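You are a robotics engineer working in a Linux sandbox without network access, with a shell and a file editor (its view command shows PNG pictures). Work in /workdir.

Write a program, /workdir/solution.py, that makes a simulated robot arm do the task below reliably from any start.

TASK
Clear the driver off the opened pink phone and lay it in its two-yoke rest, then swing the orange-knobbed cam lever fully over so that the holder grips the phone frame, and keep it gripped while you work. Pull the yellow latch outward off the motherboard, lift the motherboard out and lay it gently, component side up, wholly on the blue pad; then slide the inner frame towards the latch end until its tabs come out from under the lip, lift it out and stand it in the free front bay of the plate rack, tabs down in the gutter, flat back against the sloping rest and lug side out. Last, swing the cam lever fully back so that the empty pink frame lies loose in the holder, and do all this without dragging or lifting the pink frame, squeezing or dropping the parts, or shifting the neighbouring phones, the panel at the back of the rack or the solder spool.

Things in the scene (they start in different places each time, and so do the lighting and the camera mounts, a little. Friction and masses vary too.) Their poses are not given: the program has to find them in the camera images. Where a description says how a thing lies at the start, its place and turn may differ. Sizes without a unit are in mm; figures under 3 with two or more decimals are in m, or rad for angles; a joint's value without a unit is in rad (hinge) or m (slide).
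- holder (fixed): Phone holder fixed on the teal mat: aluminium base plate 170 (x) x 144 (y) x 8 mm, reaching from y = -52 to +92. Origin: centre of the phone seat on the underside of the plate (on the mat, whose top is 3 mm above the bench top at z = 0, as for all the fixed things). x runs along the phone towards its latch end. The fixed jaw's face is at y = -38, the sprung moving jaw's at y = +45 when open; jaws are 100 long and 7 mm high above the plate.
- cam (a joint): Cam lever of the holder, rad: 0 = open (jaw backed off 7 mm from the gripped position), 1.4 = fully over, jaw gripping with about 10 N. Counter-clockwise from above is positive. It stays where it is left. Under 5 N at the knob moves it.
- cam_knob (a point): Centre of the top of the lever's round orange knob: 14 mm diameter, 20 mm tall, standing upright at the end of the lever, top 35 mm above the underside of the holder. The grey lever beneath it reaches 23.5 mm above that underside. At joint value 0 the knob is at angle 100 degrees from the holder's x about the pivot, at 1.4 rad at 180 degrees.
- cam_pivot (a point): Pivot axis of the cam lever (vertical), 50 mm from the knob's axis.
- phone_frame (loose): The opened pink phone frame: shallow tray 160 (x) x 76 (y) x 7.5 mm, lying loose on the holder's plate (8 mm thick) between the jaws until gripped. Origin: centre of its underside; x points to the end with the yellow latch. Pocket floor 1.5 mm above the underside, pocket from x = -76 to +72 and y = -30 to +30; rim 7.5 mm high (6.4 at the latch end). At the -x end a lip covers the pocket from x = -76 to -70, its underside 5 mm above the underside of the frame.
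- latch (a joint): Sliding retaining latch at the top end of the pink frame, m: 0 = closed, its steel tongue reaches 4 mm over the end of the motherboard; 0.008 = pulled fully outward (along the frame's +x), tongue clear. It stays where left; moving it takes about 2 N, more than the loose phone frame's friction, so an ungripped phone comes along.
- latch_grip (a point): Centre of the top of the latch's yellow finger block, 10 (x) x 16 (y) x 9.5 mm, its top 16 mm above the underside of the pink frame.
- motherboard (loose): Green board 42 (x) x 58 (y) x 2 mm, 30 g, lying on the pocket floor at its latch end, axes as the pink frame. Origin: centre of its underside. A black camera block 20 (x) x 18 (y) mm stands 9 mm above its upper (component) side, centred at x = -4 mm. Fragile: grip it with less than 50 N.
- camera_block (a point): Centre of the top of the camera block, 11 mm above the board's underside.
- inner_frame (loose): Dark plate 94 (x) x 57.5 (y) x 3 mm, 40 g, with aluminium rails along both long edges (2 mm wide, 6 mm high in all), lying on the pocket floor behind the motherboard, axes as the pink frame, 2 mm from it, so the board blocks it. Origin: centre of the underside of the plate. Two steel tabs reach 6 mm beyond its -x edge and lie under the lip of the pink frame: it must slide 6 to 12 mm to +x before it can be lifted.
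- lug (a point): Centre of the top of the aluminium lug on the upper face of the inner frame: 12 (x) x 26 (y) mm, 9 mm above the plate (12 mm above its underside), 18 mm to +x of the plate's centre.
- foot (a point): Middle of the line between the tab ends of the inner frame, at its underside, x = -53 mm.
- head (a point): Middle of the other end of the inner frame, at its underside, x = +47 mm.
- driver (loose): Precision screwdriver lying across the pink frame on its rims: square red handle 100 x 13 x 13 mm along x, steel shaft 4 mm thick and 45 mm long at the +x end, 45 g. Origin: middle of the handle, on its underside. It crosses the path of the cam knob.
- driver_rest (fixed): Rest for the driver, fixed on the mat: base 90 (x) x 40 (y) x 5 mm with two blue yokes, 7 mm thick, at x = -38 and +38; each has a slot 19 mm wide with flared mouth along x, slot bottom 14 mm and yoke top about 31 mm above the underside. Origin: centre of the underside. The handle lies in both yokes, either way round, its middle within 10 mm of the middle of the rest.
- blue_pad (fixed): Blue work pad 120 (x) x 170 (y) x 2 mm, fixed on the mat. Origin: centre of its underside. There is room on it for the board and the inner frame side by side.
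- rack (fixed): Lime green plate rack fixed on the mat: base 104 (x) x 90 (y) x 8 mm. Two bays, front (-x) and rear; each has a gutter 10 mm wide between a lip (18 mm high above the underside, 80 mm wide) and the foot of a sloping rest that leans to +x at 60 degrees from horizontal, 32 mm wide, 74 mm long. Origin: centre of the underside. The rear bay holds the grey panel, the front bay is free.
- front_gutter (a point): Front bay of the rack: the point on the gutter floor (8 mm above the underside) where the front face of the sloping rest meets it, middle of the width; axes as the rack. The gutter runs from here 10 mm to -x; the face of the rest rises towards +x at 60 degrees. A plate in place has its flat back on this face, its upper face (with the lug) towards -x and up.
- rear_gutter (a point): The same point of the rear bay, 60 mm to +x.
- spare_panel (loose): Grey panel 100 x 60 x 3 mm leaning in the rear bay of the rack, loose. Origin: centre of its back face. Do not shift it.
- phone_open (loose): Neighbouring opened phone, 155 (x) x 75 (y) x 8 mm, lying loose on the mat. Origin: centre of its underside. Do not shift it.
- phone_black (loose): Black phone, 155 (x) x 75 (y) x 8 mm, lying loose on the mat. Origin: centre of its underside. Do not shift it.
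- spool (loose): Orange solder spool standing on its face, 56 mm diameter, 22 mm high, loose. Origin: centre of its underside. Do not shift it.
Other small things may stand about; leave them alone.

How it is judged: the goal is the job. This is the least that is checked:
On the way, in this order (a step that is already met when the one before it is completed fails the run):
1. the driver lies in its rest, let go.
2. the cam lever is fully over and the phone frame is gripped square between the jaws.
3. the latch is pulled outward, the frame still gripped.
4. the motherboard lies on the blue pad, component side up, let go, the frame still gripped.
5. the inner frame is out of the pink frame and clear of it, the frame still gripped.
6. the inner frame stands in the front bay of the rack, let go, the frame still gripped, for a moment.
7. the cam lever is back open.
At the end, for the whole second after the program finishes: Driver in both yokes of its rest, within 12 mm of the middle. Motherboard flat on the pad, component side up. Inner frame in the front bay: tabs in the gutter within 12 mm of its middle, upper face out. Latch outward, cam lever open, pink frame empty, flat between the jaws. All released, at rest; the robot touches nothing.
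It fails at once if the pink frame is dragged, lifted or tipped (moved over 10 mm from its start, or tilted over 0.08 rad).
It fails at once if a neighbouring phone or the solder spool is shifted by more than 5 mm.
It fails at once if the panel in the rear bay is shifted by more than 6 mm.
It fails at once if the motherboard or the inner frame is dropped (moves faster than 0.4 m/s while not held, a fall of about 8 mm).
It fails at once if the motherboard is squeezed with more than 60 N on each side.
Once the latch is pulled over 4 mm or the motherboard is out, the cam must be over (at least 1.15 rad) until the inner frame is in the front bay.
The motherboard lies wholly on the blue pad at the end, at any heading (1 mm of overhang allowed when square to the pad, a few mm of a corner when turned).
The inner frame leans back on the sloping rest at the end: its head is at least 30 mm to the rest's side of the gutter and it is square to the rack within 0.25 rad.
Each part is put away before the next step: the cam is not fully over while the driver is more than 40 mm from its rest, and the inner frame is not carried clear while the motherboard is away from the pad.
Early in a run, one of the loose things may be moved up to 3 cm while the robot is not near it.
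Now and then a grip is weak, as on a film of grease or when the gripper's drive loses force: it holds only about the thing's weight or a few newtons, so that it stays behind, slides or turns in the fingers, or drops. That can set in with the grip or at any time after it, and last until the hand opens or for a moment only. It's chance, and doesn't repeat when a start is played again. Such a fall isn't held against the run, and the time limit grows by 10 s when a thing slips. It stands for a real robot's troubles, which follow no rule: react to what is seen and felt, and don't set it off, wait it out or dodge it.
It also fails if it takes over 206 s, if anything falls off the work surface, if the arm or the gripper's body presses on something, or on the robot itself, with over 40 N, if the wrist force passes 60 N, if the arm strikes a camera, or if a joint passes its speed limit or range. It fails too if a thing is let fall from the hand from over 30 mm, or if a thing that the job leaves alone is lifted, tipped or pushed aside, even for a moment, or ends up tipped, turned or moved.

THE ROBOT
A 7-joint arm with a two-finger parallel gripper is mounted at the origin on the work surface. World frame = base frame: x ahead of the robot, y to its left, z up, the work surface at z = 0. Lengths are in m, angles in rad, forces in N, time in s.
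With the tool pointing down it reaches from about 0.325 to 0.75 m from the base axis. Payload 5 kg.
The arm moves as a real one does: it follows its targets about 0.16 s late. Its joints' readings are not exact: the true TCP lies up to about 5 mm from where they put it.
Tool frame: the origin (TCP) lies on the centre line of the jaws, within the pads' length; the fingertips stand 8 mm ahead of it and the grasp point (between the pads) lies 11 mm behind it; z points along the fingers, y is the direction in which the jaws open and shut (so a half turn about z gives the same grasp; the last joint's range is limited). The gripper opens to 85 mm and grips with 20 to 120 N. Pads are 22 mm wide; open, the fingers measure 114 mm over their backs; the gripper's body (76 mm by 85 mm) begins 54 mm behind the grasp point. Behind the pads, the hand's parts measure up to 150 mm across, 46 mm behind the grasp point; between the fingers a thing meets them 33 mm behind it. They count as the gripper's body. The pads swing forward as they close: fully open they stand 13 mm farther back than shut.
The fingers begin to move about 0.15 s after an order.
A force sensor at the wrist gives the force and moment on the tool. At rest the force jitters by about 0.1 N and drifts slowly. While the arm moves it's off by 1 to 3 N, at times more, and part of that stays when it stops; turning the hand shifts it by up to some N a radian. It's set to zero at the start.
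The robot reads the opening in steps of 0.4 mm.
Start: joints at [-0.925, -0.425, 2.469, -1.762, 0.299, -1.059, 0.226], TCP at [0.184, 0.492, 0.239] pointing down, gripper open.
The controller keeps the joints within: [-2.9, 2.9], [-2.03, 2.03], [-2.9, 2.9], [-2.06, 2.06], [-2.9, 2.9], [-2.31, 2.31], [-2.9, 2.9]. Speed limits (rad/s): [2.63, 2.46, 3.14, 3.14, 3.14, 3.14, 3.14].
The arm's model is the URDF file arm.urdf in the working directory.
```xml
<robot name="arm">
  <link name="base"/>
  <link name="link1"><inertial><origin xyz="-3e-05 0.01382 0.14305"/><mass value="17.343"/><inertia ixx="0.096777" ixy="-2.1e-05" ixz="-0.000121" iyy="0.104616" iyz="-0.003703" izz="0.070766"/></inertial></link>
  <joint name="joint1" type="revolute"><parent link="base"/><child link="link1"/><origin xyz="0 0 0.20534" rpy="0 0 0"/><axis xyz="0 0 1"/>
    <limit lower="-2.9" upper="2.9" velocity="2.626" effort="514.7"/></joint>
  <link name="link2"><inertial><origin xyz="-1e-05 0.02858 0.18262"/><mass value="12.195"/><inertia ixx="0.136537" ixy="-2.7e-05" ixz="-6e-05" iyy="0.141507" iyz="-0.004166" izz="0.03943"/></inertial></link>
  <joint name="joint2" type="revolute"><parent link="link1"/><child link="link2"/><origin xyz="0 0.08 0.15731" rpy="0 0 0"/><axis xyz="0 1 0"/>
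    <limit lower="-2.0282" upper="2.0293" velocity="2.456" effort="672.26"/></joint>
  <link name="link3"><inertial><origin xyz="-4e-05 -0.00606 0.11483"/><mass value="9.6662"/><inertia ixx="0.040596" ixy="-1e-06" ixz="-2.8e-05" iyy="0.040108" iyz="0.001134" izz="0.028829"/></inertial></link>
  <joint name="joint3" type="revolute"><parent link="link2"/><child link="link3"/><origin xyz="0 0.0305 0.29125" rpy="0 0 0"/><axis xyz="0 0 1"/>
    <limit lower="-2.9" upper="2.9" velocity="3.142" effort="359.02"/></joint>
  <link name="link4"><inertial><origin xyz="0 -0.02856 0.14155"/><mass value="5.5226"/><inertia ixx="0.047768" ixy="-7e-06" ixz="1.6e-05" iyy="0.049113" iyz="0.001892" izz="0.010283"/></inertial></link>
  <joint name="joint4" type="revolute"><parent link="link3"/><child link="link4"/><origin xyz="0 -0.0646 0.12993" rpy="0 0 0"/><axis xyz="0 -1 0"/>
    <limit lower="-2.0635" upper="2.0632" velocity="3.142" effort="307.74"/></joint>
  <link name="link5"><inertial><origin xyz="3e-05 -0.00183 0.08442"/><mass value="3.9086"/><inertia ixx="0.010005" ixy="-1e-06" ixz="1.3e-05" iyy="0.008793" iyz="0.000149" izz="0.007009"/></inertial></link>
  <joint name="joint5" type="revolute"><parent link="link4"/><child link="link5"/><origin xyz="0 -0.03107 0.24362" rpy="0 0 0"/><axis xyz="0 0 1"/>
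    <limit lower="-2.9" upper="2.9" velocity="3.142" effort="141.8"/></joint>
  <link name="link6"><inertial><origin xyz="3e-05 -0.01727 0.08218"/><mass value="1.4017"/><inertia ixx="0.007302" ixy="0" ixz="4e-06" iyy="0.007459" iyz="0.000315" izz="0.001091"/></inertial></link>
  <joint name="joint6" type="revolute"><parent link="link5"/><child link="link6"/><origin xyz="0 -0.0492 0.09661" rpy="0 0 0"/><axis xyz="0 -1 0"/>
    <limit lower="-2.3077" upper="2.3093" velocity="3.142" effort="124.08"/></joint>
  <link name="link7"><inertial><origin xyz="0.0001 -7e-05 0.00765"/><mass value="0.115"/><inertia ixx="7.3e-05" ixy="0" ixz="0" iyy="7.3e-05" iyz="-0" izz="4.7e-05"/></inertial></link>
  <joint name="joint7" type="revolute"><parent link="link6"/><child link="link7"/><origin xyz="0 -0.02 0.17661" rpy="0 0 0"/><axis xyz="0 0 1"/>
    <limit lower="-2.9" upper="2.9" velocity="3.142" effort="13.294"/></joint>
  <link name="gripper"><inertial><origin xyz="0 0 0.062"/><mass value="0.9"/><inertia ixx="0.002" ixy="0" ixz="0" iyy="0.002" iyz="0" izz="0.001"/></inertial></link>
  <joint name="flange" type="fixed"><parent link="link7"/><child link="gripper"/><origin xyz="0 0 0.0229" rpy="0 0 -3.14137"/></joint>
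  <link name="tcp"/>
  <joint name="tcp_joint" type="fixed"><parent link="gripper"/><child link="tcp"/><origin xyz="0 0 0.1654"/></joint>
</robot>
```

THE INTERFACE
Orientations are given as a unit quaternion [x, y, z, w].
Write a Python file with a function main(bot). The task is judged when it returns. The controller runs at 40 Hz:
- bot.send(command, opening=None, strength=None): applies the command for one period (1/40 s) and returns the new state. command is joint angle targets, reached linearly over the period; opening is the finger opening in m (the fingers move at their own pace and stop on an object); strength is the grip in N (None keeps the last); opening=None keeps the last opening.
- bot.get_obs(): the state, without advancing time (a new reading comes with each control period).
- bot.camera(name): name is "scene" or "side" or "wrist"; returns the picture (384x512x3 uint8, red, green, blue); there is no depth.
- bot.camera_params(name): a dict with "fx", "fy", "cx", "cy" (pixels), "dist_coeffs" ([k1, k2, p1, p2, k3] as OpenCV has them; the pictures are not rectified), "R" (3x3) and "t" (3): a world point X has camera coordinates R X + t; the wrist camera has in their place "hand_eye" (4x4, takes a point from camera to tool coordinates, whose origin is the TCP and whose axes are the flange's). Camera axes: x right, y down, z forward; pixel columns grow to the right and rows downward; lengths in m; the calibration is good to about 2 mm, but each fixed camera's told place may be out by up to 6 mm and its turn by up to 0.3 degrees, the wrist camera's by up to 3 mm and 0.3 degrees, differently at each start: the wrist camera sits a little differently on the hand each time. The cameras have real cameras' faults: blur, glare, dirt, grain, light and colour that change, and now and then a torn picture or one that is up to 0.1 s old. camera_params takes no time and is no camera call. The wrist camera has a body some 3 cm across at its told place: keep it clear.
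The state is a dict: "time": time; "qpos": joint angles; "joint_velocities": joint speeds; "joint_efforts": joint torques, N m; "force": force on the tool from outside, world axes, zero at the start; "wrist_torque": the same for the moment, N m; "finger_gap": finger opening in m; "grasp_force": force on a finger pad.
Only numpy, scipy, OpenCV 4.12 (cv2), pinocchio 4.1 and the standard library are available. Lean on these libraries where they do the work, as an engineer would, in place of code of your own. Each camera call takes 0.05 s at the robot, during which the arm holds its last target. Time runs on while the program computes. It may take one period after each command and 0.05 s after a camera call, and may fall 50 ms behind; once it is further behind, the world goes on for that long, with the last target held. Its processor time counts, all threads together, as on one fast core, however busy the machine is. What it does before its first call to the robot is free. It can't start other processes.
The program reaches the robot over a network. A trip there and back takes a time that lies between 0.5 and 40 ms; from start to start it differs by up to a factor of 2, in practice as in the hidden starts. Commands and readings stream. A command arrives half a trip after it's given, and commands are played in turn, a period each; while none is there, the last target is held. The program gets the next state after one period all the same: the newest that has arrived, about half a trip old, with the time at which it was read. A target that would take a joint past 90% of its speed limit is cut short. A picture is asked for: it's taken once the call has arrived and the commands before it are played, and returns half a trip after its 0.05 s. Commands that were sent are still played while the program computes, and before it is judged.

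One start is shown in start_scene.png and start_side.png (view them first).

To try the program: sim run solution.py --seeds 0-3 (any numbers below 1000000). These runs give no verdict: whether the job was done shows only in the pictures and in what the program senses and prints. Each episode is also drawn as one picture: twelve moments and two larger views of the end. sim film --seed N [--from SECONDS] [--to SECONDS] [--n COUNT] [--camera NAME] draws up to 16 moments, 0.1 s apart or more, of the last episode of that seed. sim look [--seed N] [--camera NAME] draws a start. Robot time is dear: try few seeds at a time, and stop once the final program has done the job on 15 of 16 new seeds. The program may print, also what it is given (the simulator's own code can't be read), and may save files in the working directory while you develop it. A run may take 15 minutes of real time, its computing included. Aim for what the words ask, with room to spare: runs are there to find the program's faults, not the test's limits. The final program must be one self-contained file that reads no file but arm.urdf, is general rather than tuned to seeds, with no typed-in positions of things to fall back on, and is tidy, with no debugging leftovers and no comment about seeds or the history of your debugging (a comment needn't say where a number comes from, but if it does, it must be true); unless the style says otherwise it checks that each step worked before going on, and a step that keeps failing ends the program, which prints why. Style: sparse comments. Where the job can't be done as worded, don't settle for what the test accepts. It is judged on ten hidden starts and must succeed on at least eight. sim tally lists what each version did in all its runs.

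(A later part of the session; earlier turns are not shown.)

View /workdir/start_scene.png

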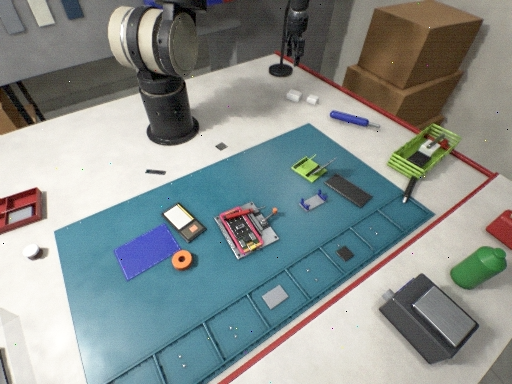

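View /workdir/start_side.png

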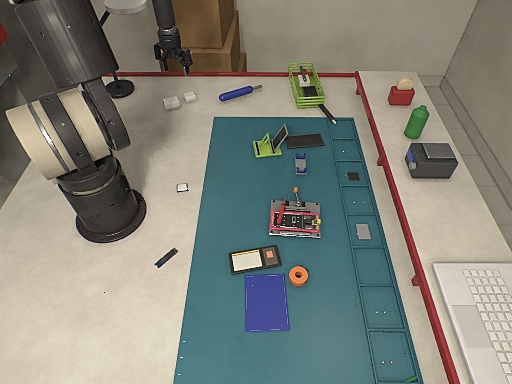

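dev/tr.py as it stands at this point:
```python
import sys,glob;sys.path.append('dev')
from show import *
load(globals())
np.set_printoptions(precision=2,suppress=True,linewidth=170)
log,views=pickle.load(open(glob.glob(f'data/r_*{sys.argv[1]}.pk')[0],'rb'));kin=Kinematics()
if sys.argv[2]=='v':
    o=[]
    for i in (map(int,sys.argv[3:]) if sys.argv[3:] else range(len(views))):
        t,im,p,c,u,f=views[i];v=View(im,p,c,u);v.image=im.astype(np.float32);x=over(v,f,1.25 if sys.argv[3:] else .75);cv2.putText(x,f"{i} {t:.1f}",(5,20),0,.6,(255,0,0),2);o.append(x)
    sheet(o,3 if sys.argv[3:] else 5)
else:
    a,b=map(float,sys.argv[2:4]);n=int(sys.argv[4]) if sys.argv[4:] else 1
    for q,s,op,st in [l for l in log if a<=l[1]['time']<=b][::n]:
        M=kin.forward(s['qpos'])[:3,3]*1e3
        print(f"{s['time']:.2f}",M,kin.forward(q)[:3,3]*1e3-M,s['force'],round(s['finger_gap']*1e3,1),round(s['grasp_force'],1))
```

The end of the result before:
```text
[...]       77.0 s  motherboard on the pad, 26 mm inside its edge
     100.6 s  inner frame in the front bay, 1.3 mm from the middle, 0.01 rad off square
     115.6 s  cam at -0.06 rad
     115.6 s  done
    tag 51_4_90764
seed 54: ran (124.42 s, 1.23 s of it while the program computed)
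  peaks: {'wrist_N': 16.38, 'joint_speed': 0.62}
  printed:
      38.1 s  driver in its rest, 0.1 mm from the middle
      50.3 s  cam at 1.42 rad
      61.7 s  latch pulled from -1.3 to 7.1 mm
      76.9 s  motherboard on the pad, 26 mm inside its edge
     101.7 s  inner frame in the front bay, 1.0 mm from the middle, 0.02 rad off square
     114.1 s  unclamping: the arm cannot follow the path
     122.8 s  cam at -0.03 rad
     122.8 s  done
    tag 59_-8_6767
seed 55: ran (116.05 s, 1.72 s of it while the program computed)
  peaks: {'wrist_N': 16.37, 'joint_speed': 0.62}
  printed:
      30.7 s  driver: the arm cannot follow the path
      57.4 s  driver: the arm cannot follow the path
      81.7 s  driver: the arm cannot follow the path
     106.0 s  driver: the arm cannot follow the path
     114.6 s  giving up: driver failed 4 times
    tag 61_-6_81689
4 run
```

```bash
cd /workdir; cat data/r_*81689.txt | head -36; cat data/r_*_8392.txt | tail -n +12; python3 dev/tr.py _6767 113.3 114.5 3; sim tally | tail -3; cp pics/$(ls -t pics | grep _55.png | head -1) dev/m2.png; python3 dev/tr.py _8392 v
```

View /workdir/dev/m2.png

View /workdir/dev/m.png

```text
   6.1  v 3 locate RACK [ 1.84 -0.59 -0.    0.   -0.   -6.35] 0.95
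   6.2  v 3 locate PAD [-2.54 -1.    0.    0.    0.   -5.42] 1.0
   8.1  v 4 locate FULL_PHONE [ 24.58 -13.43  -0.    -0.    -0.    -3.47] 0.93
   8.4  v 5 locate FULL_PHONE [-0.1   0.03 -1.03 -0.07 -0.45 -0.02] 0.92
   8.4  v 5 locate HOLDER [ 0.61 -0.52  0.53  0.    0.   -0.92] 0.93
  10.7  v 6 locate FULL_PHONE [ 0.64 -0.98 -1.56  0.2  -0.63 -0.25] 0.88
  10.7  v 6 locate HOLDER [ 0.31 -0.87  0.82 -0.    0.   -0.79] 0.84
  12.7  v 7 locate FULL_PHONE [ 0.07 -0.13  0.65 -0.08 -0.05 -0.09] 0.9
  12.7  v 7 locate HOLDER [ 0.56 -0.68 -0.7   0.    0.   -0.86] 0.92
  14.6  v 8 locate FULL_PHONE [-1.35 -0.9  -0.52 -0.28 -0.24 -0.  ] 0.87
  14.6  v 8 locate HOLDER [ 0.64 -0.61  0.38 -0.   -0.   -1.04] 0.83
  19.8    feel 9.08 of 18 peak 17.6
  20.6 cal [-0.17  0.91 -0.73 -0.04  0.02  0.29] 347.5 [614.55 -61.7    2.97  -0.09  -0.05  -4.75] rack [ 462.84 -343.59    3.      0.     -0.     -6.35]
  22.6  v 9 locate REST [-1.53  3.03  0.65 -0.   -0.   85.52] 0.92
  24.4  v 10 locate DRIVER [ 3.11 13.84 -0.    0.    0.   -3.45] 0.94
  26.6    grip 12.3 23.2 [-1.11 -0.23  4.7 ] 13.4
  27.9  v 11 in_hand [ 0.12  0.05 -0.19  0.    0.44 -0.22] 0.66
  30.7 driver: the arm cannot follow the path
  38.9    feel 10.6 of 16 peak 18.5
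  43.2  v 12 locate DRIVER [ -0.28  -0.13   0.25  -3.29   0.2  174.73] 1.0
  43.3  v 12 locate DRIVER [  0.49   0.06 -11.33  -5.91   0.36 174.86] 1.0
  51.9    feel None of 14 peak 0.7
  52.3    grip 12.3 22.1 [-0.05  0.15 -0.35] 17.0
  53.6  v 15 in_hand [-0.68  0.24 -0.13 -0.   -0.62 -0.17] 0.54
  57.4 driver: the arm cannot follow the path
  64.9    feel 5.09 of 16 peak 5.3
  67.4  v 16 locate DRIVER [ -0.72  -0.07   0.24  -3.25   0.2  174.65] 1.0
  67.6  v 16 locate DRIVER [ -0.36   0.05 -12.58  -4.78   0.15 174.77] 1.0
  76.1    feel None of 14 peak 0.6
  76.5    grip 12.3 22.2 [ 0.09  0.08 -0.36] 16.8
  77.9  v 19 in_hand [-0.69  0.23 -0.06 -0.   -0.44 -0.22] 0.54
  81.7 driver: the arm cannot follow the path
  89.2    feel 5.28 of 16 peak 5.0
  91.8  v 20 locate DRIVER [ -0.45   0.     1.15  -4.22   0.26 174.73] 1.0
  91.9  v 20 locate DRIVER [ -0.11   0.1  -11.81  -5.3    0.17 174.78] 1.0
 100.4    feel None of 14 peak 0.6
  20.3    feel 9.06 of 18 peak 17.3
  21.0 cal [ 1.86  1.01 -1.8  -0.04 -0.02  0.56] 347.2 [593.02  75.18   2.99  -0.26   0.19  -5.04] rack [429.17 250.8    3.    -0.     0.    10.85]
  23.4  v 9 locate REST [  1.04   1.27   0.85   0.     0.   -92.36] 0.92
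  27.5  v 10 locate DRIVER [ 6.03 11.05 -0.    0.   -0.   11.08] 1.0
  30.1    grip 12.3 23.6 [-0.14  0.08  7.43] 11.8
  31.4  v 11 in_hand [-0.18 -0.15 -0.14  0.   -0.12 -0.3 ] 0.78
  34.1  v 12 in_hand [ 0.27 -0.2   0.15  0.   -0.89 -0.27] 0.78
  37.4    feel 4.47 of 7 peak 12.4
  39.6  v 13 locate DRIVER [  0.13  -0.29  -1.25   0.47  -0.   179.93] 1.0
  39.6 driver in its rest, 0.1 mm from the middle
  43.9  v 14 locate KNOB [10.3  30.16 -0.    0.    0.    0.  ] 0.88
  51.0    feel 4.02 of 6.5 peak 7.9
  53.5  v 15 locate KNOB [ 13.36 -32.75  -0.    -0.     0.    -0.  ] 1.0
  53.5 cam at 1.43 rad
  55.1  v 16 locate FULL_PHONE [-0.37 -4.27  0.    0.    0.   -0.58] 0.94
  56.6  v 17 locate LATCH [-5.05 -0.3   0.   -0.   -0.   -0.  ] 1.0
  59.1    grip 14.7 20.6 [-1.87 -1.01  2.89] 6.0
  62.4    feel 8.24 of 9.6 peak 18.5
  65.0  v 18 locate LATCH [ 3.22 -0.21  0.   -0.   -0.   -0.  ] 1.0
  65.0 latch pulled from -1.1 to 7.2 mm
  67.1  v 19 locate BOARD [-0.08 -0.93  0.    0.    0.   -0.31] 0.86
  69.3    grip 19.1 22.1 [-0.01 -0.23 -0.16] 7.8
  70.6  v 20 in_hand [ 0.18 -0.42  3.22  1.6   0.   -0.36] 0.56
  73.9  v 21 in_hand [ 0.03 -0.14  2.65  3.68  0.08 -0.15] 0.55
  78.3    feel 4.76 of 11 peak 8.1
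  80.6  v 22 locate BOARD [-0.17  0.09  0.    0.    0.   -0.02] 0.98
  80.6 motherboard on the pad, 26 mm inside its edge
  82.9  v 23 locate RACK [ 2.76  0.56  0.66 -0.   -0.   -0.62] 0.99
  83.0 plan (array([ 18.  ,  -1.02,  17.38, 107.68, 107.68, -33.31]), array([ 1.76,  1.28, -0.6 , -1.99, -0.88, -0.62,  0.92]), 0.18, 0.45)
  85.4  v 24 locate INNER [-0.42  0.65  0.   -0.   -0.   -0.03] 1.0
  88.8    grip 10.7 21.5 [-0.28  0.54  2.2 ] 3.9
  90.4  v 25 in_hand [ 0.29 -0.85 -0.23 -0.02  0.02  0.02] 0.7
  91.8  v 26 in_hand [ 0.29 -0.97 -0.37 -0.25 -0.05  0.02] 0.67
  97.6  v 27 locate RACK [-1.06 -2.22 -3.11  0.   -0.   -0.18] 0.69
  98.0  v 28 in_hand [ 0.42 -0.87 -0.28 -0.08  0.14  0.14] 0.68
 101.8    feel 4.9 of 10 peak 7.7
 105.9    feel 7.26 of 14 peak 5.7
 107.7  v 29 locate INNER [ 0.48 -1.22 -1.44 -1.61  0.35  0.55] 1.0
 107.7  v 29 locate INNER [ 1.2  -1.26 -0.33 -1.62  0.35  0.55] 1.0
 107.7 inner frame in the front bay, 1.8 mm from the middle, 0.03 rad off square
 113.5  v 30 locate KNOB [ 13.09 -32.57  -0.    -0.     0.    -0.  ] 1.0
 120.3    feel 4.1 of 6.5 peak 7.4
 123.0  v 31 locate KNOB [13.09 33.91 -0.    0.    0.   -0.  ] 1.0
 123.0 cam at -0.04 rad
 123.0 done
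113.32 [586.35  46.42  36.67] [0.76 0.17 0.  ] [-3.46  9.66  1.2 ] 15.1 1.3
113.39 [586.58  46.46  36.65] [0.9  0.2  0.02] [-5.6   9.26  1.86] 15.1 2.3
113.47 [586.68  46.43  36.6 ] [1.16 0.31 0.07] [-7.59  8.56  2.9 ] 15.1 3.3
113.54 [586.7   46.36  36.49] [-1.19 -0.15  0.19] [-7.88  9.91  5.12] 15.1 3.4
113.62 [586.38  46.38  36.15] [0.   0.05 0.52] [-0.56  8.5   0.34] 15.1 0.1
113.69 [586.25  46.99  36.28] [ 0.13 -0.56  0.4 ] [-1.54  8.5  -0.46] 15.1 0.2
113.77 [586.46  47.22  36.81] [-0.07 -0.79 -0.14] [-5.71  7.17 -4.49] 15.1 2.5
113.84 [586.42  47.14  36.86] [ 0.38 -0.62 -0.18] [-5.16  9.77 -3.35] 15.1 2.0
113.92 [586.43  47.06  36.85] [ 0.74 -0.46 -0.18] [-5.55 11.04 -2.21] 15.1 1.9
113.99 [586.48  47.05  36.81] [ 1.05 -0.38 -0.13] [-6.03 10.45 -1.54] 15.1 2.3
114.07 [586.61  46.96  36.78] [ 1.29 -0.21 -0.1 ] [-8.33 12.01 -0.24] 15.1 3.4
114.14 [586.69  46.84  36.57] [ 1.57 -0.01  0.1 ] [-9.8  14.49  3.79] 15.1 4.3
114.22 [586.82  46.65  36.41] [1.45 0.17 0.26] [-12.01  14.53   5.54] 15.1 5.1
114.29 [586.88  46.47  36.27] [1.38 0.35 0.4 ] [-12.64  14.85   6.05] 15.1 5.5
114.37 [587.71  46.22  36.44] [0.56 0.61 0.24] [ 0.27  8.88 -0.26] 23.1 0.0
114.44 [588.22  46.02  36.71] [ 0.04  0.81 -0.04] [ 0.11  8.97 -0.2 ] 23.9 0.0
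version 8, dev/run.py: 1 runs, on seeds 0; peak wrist force 23 N, highest fall 0 mm, largest shift of a thing to be left alone 5 mm
version 9, dev/run.py: 4 runs, on seeds 7,44,54-55; peak wrist force 20 N, highest fall 1 mm, largest shift of a thing to be left alone 5 mm
The program as it stands hasn't run.
```

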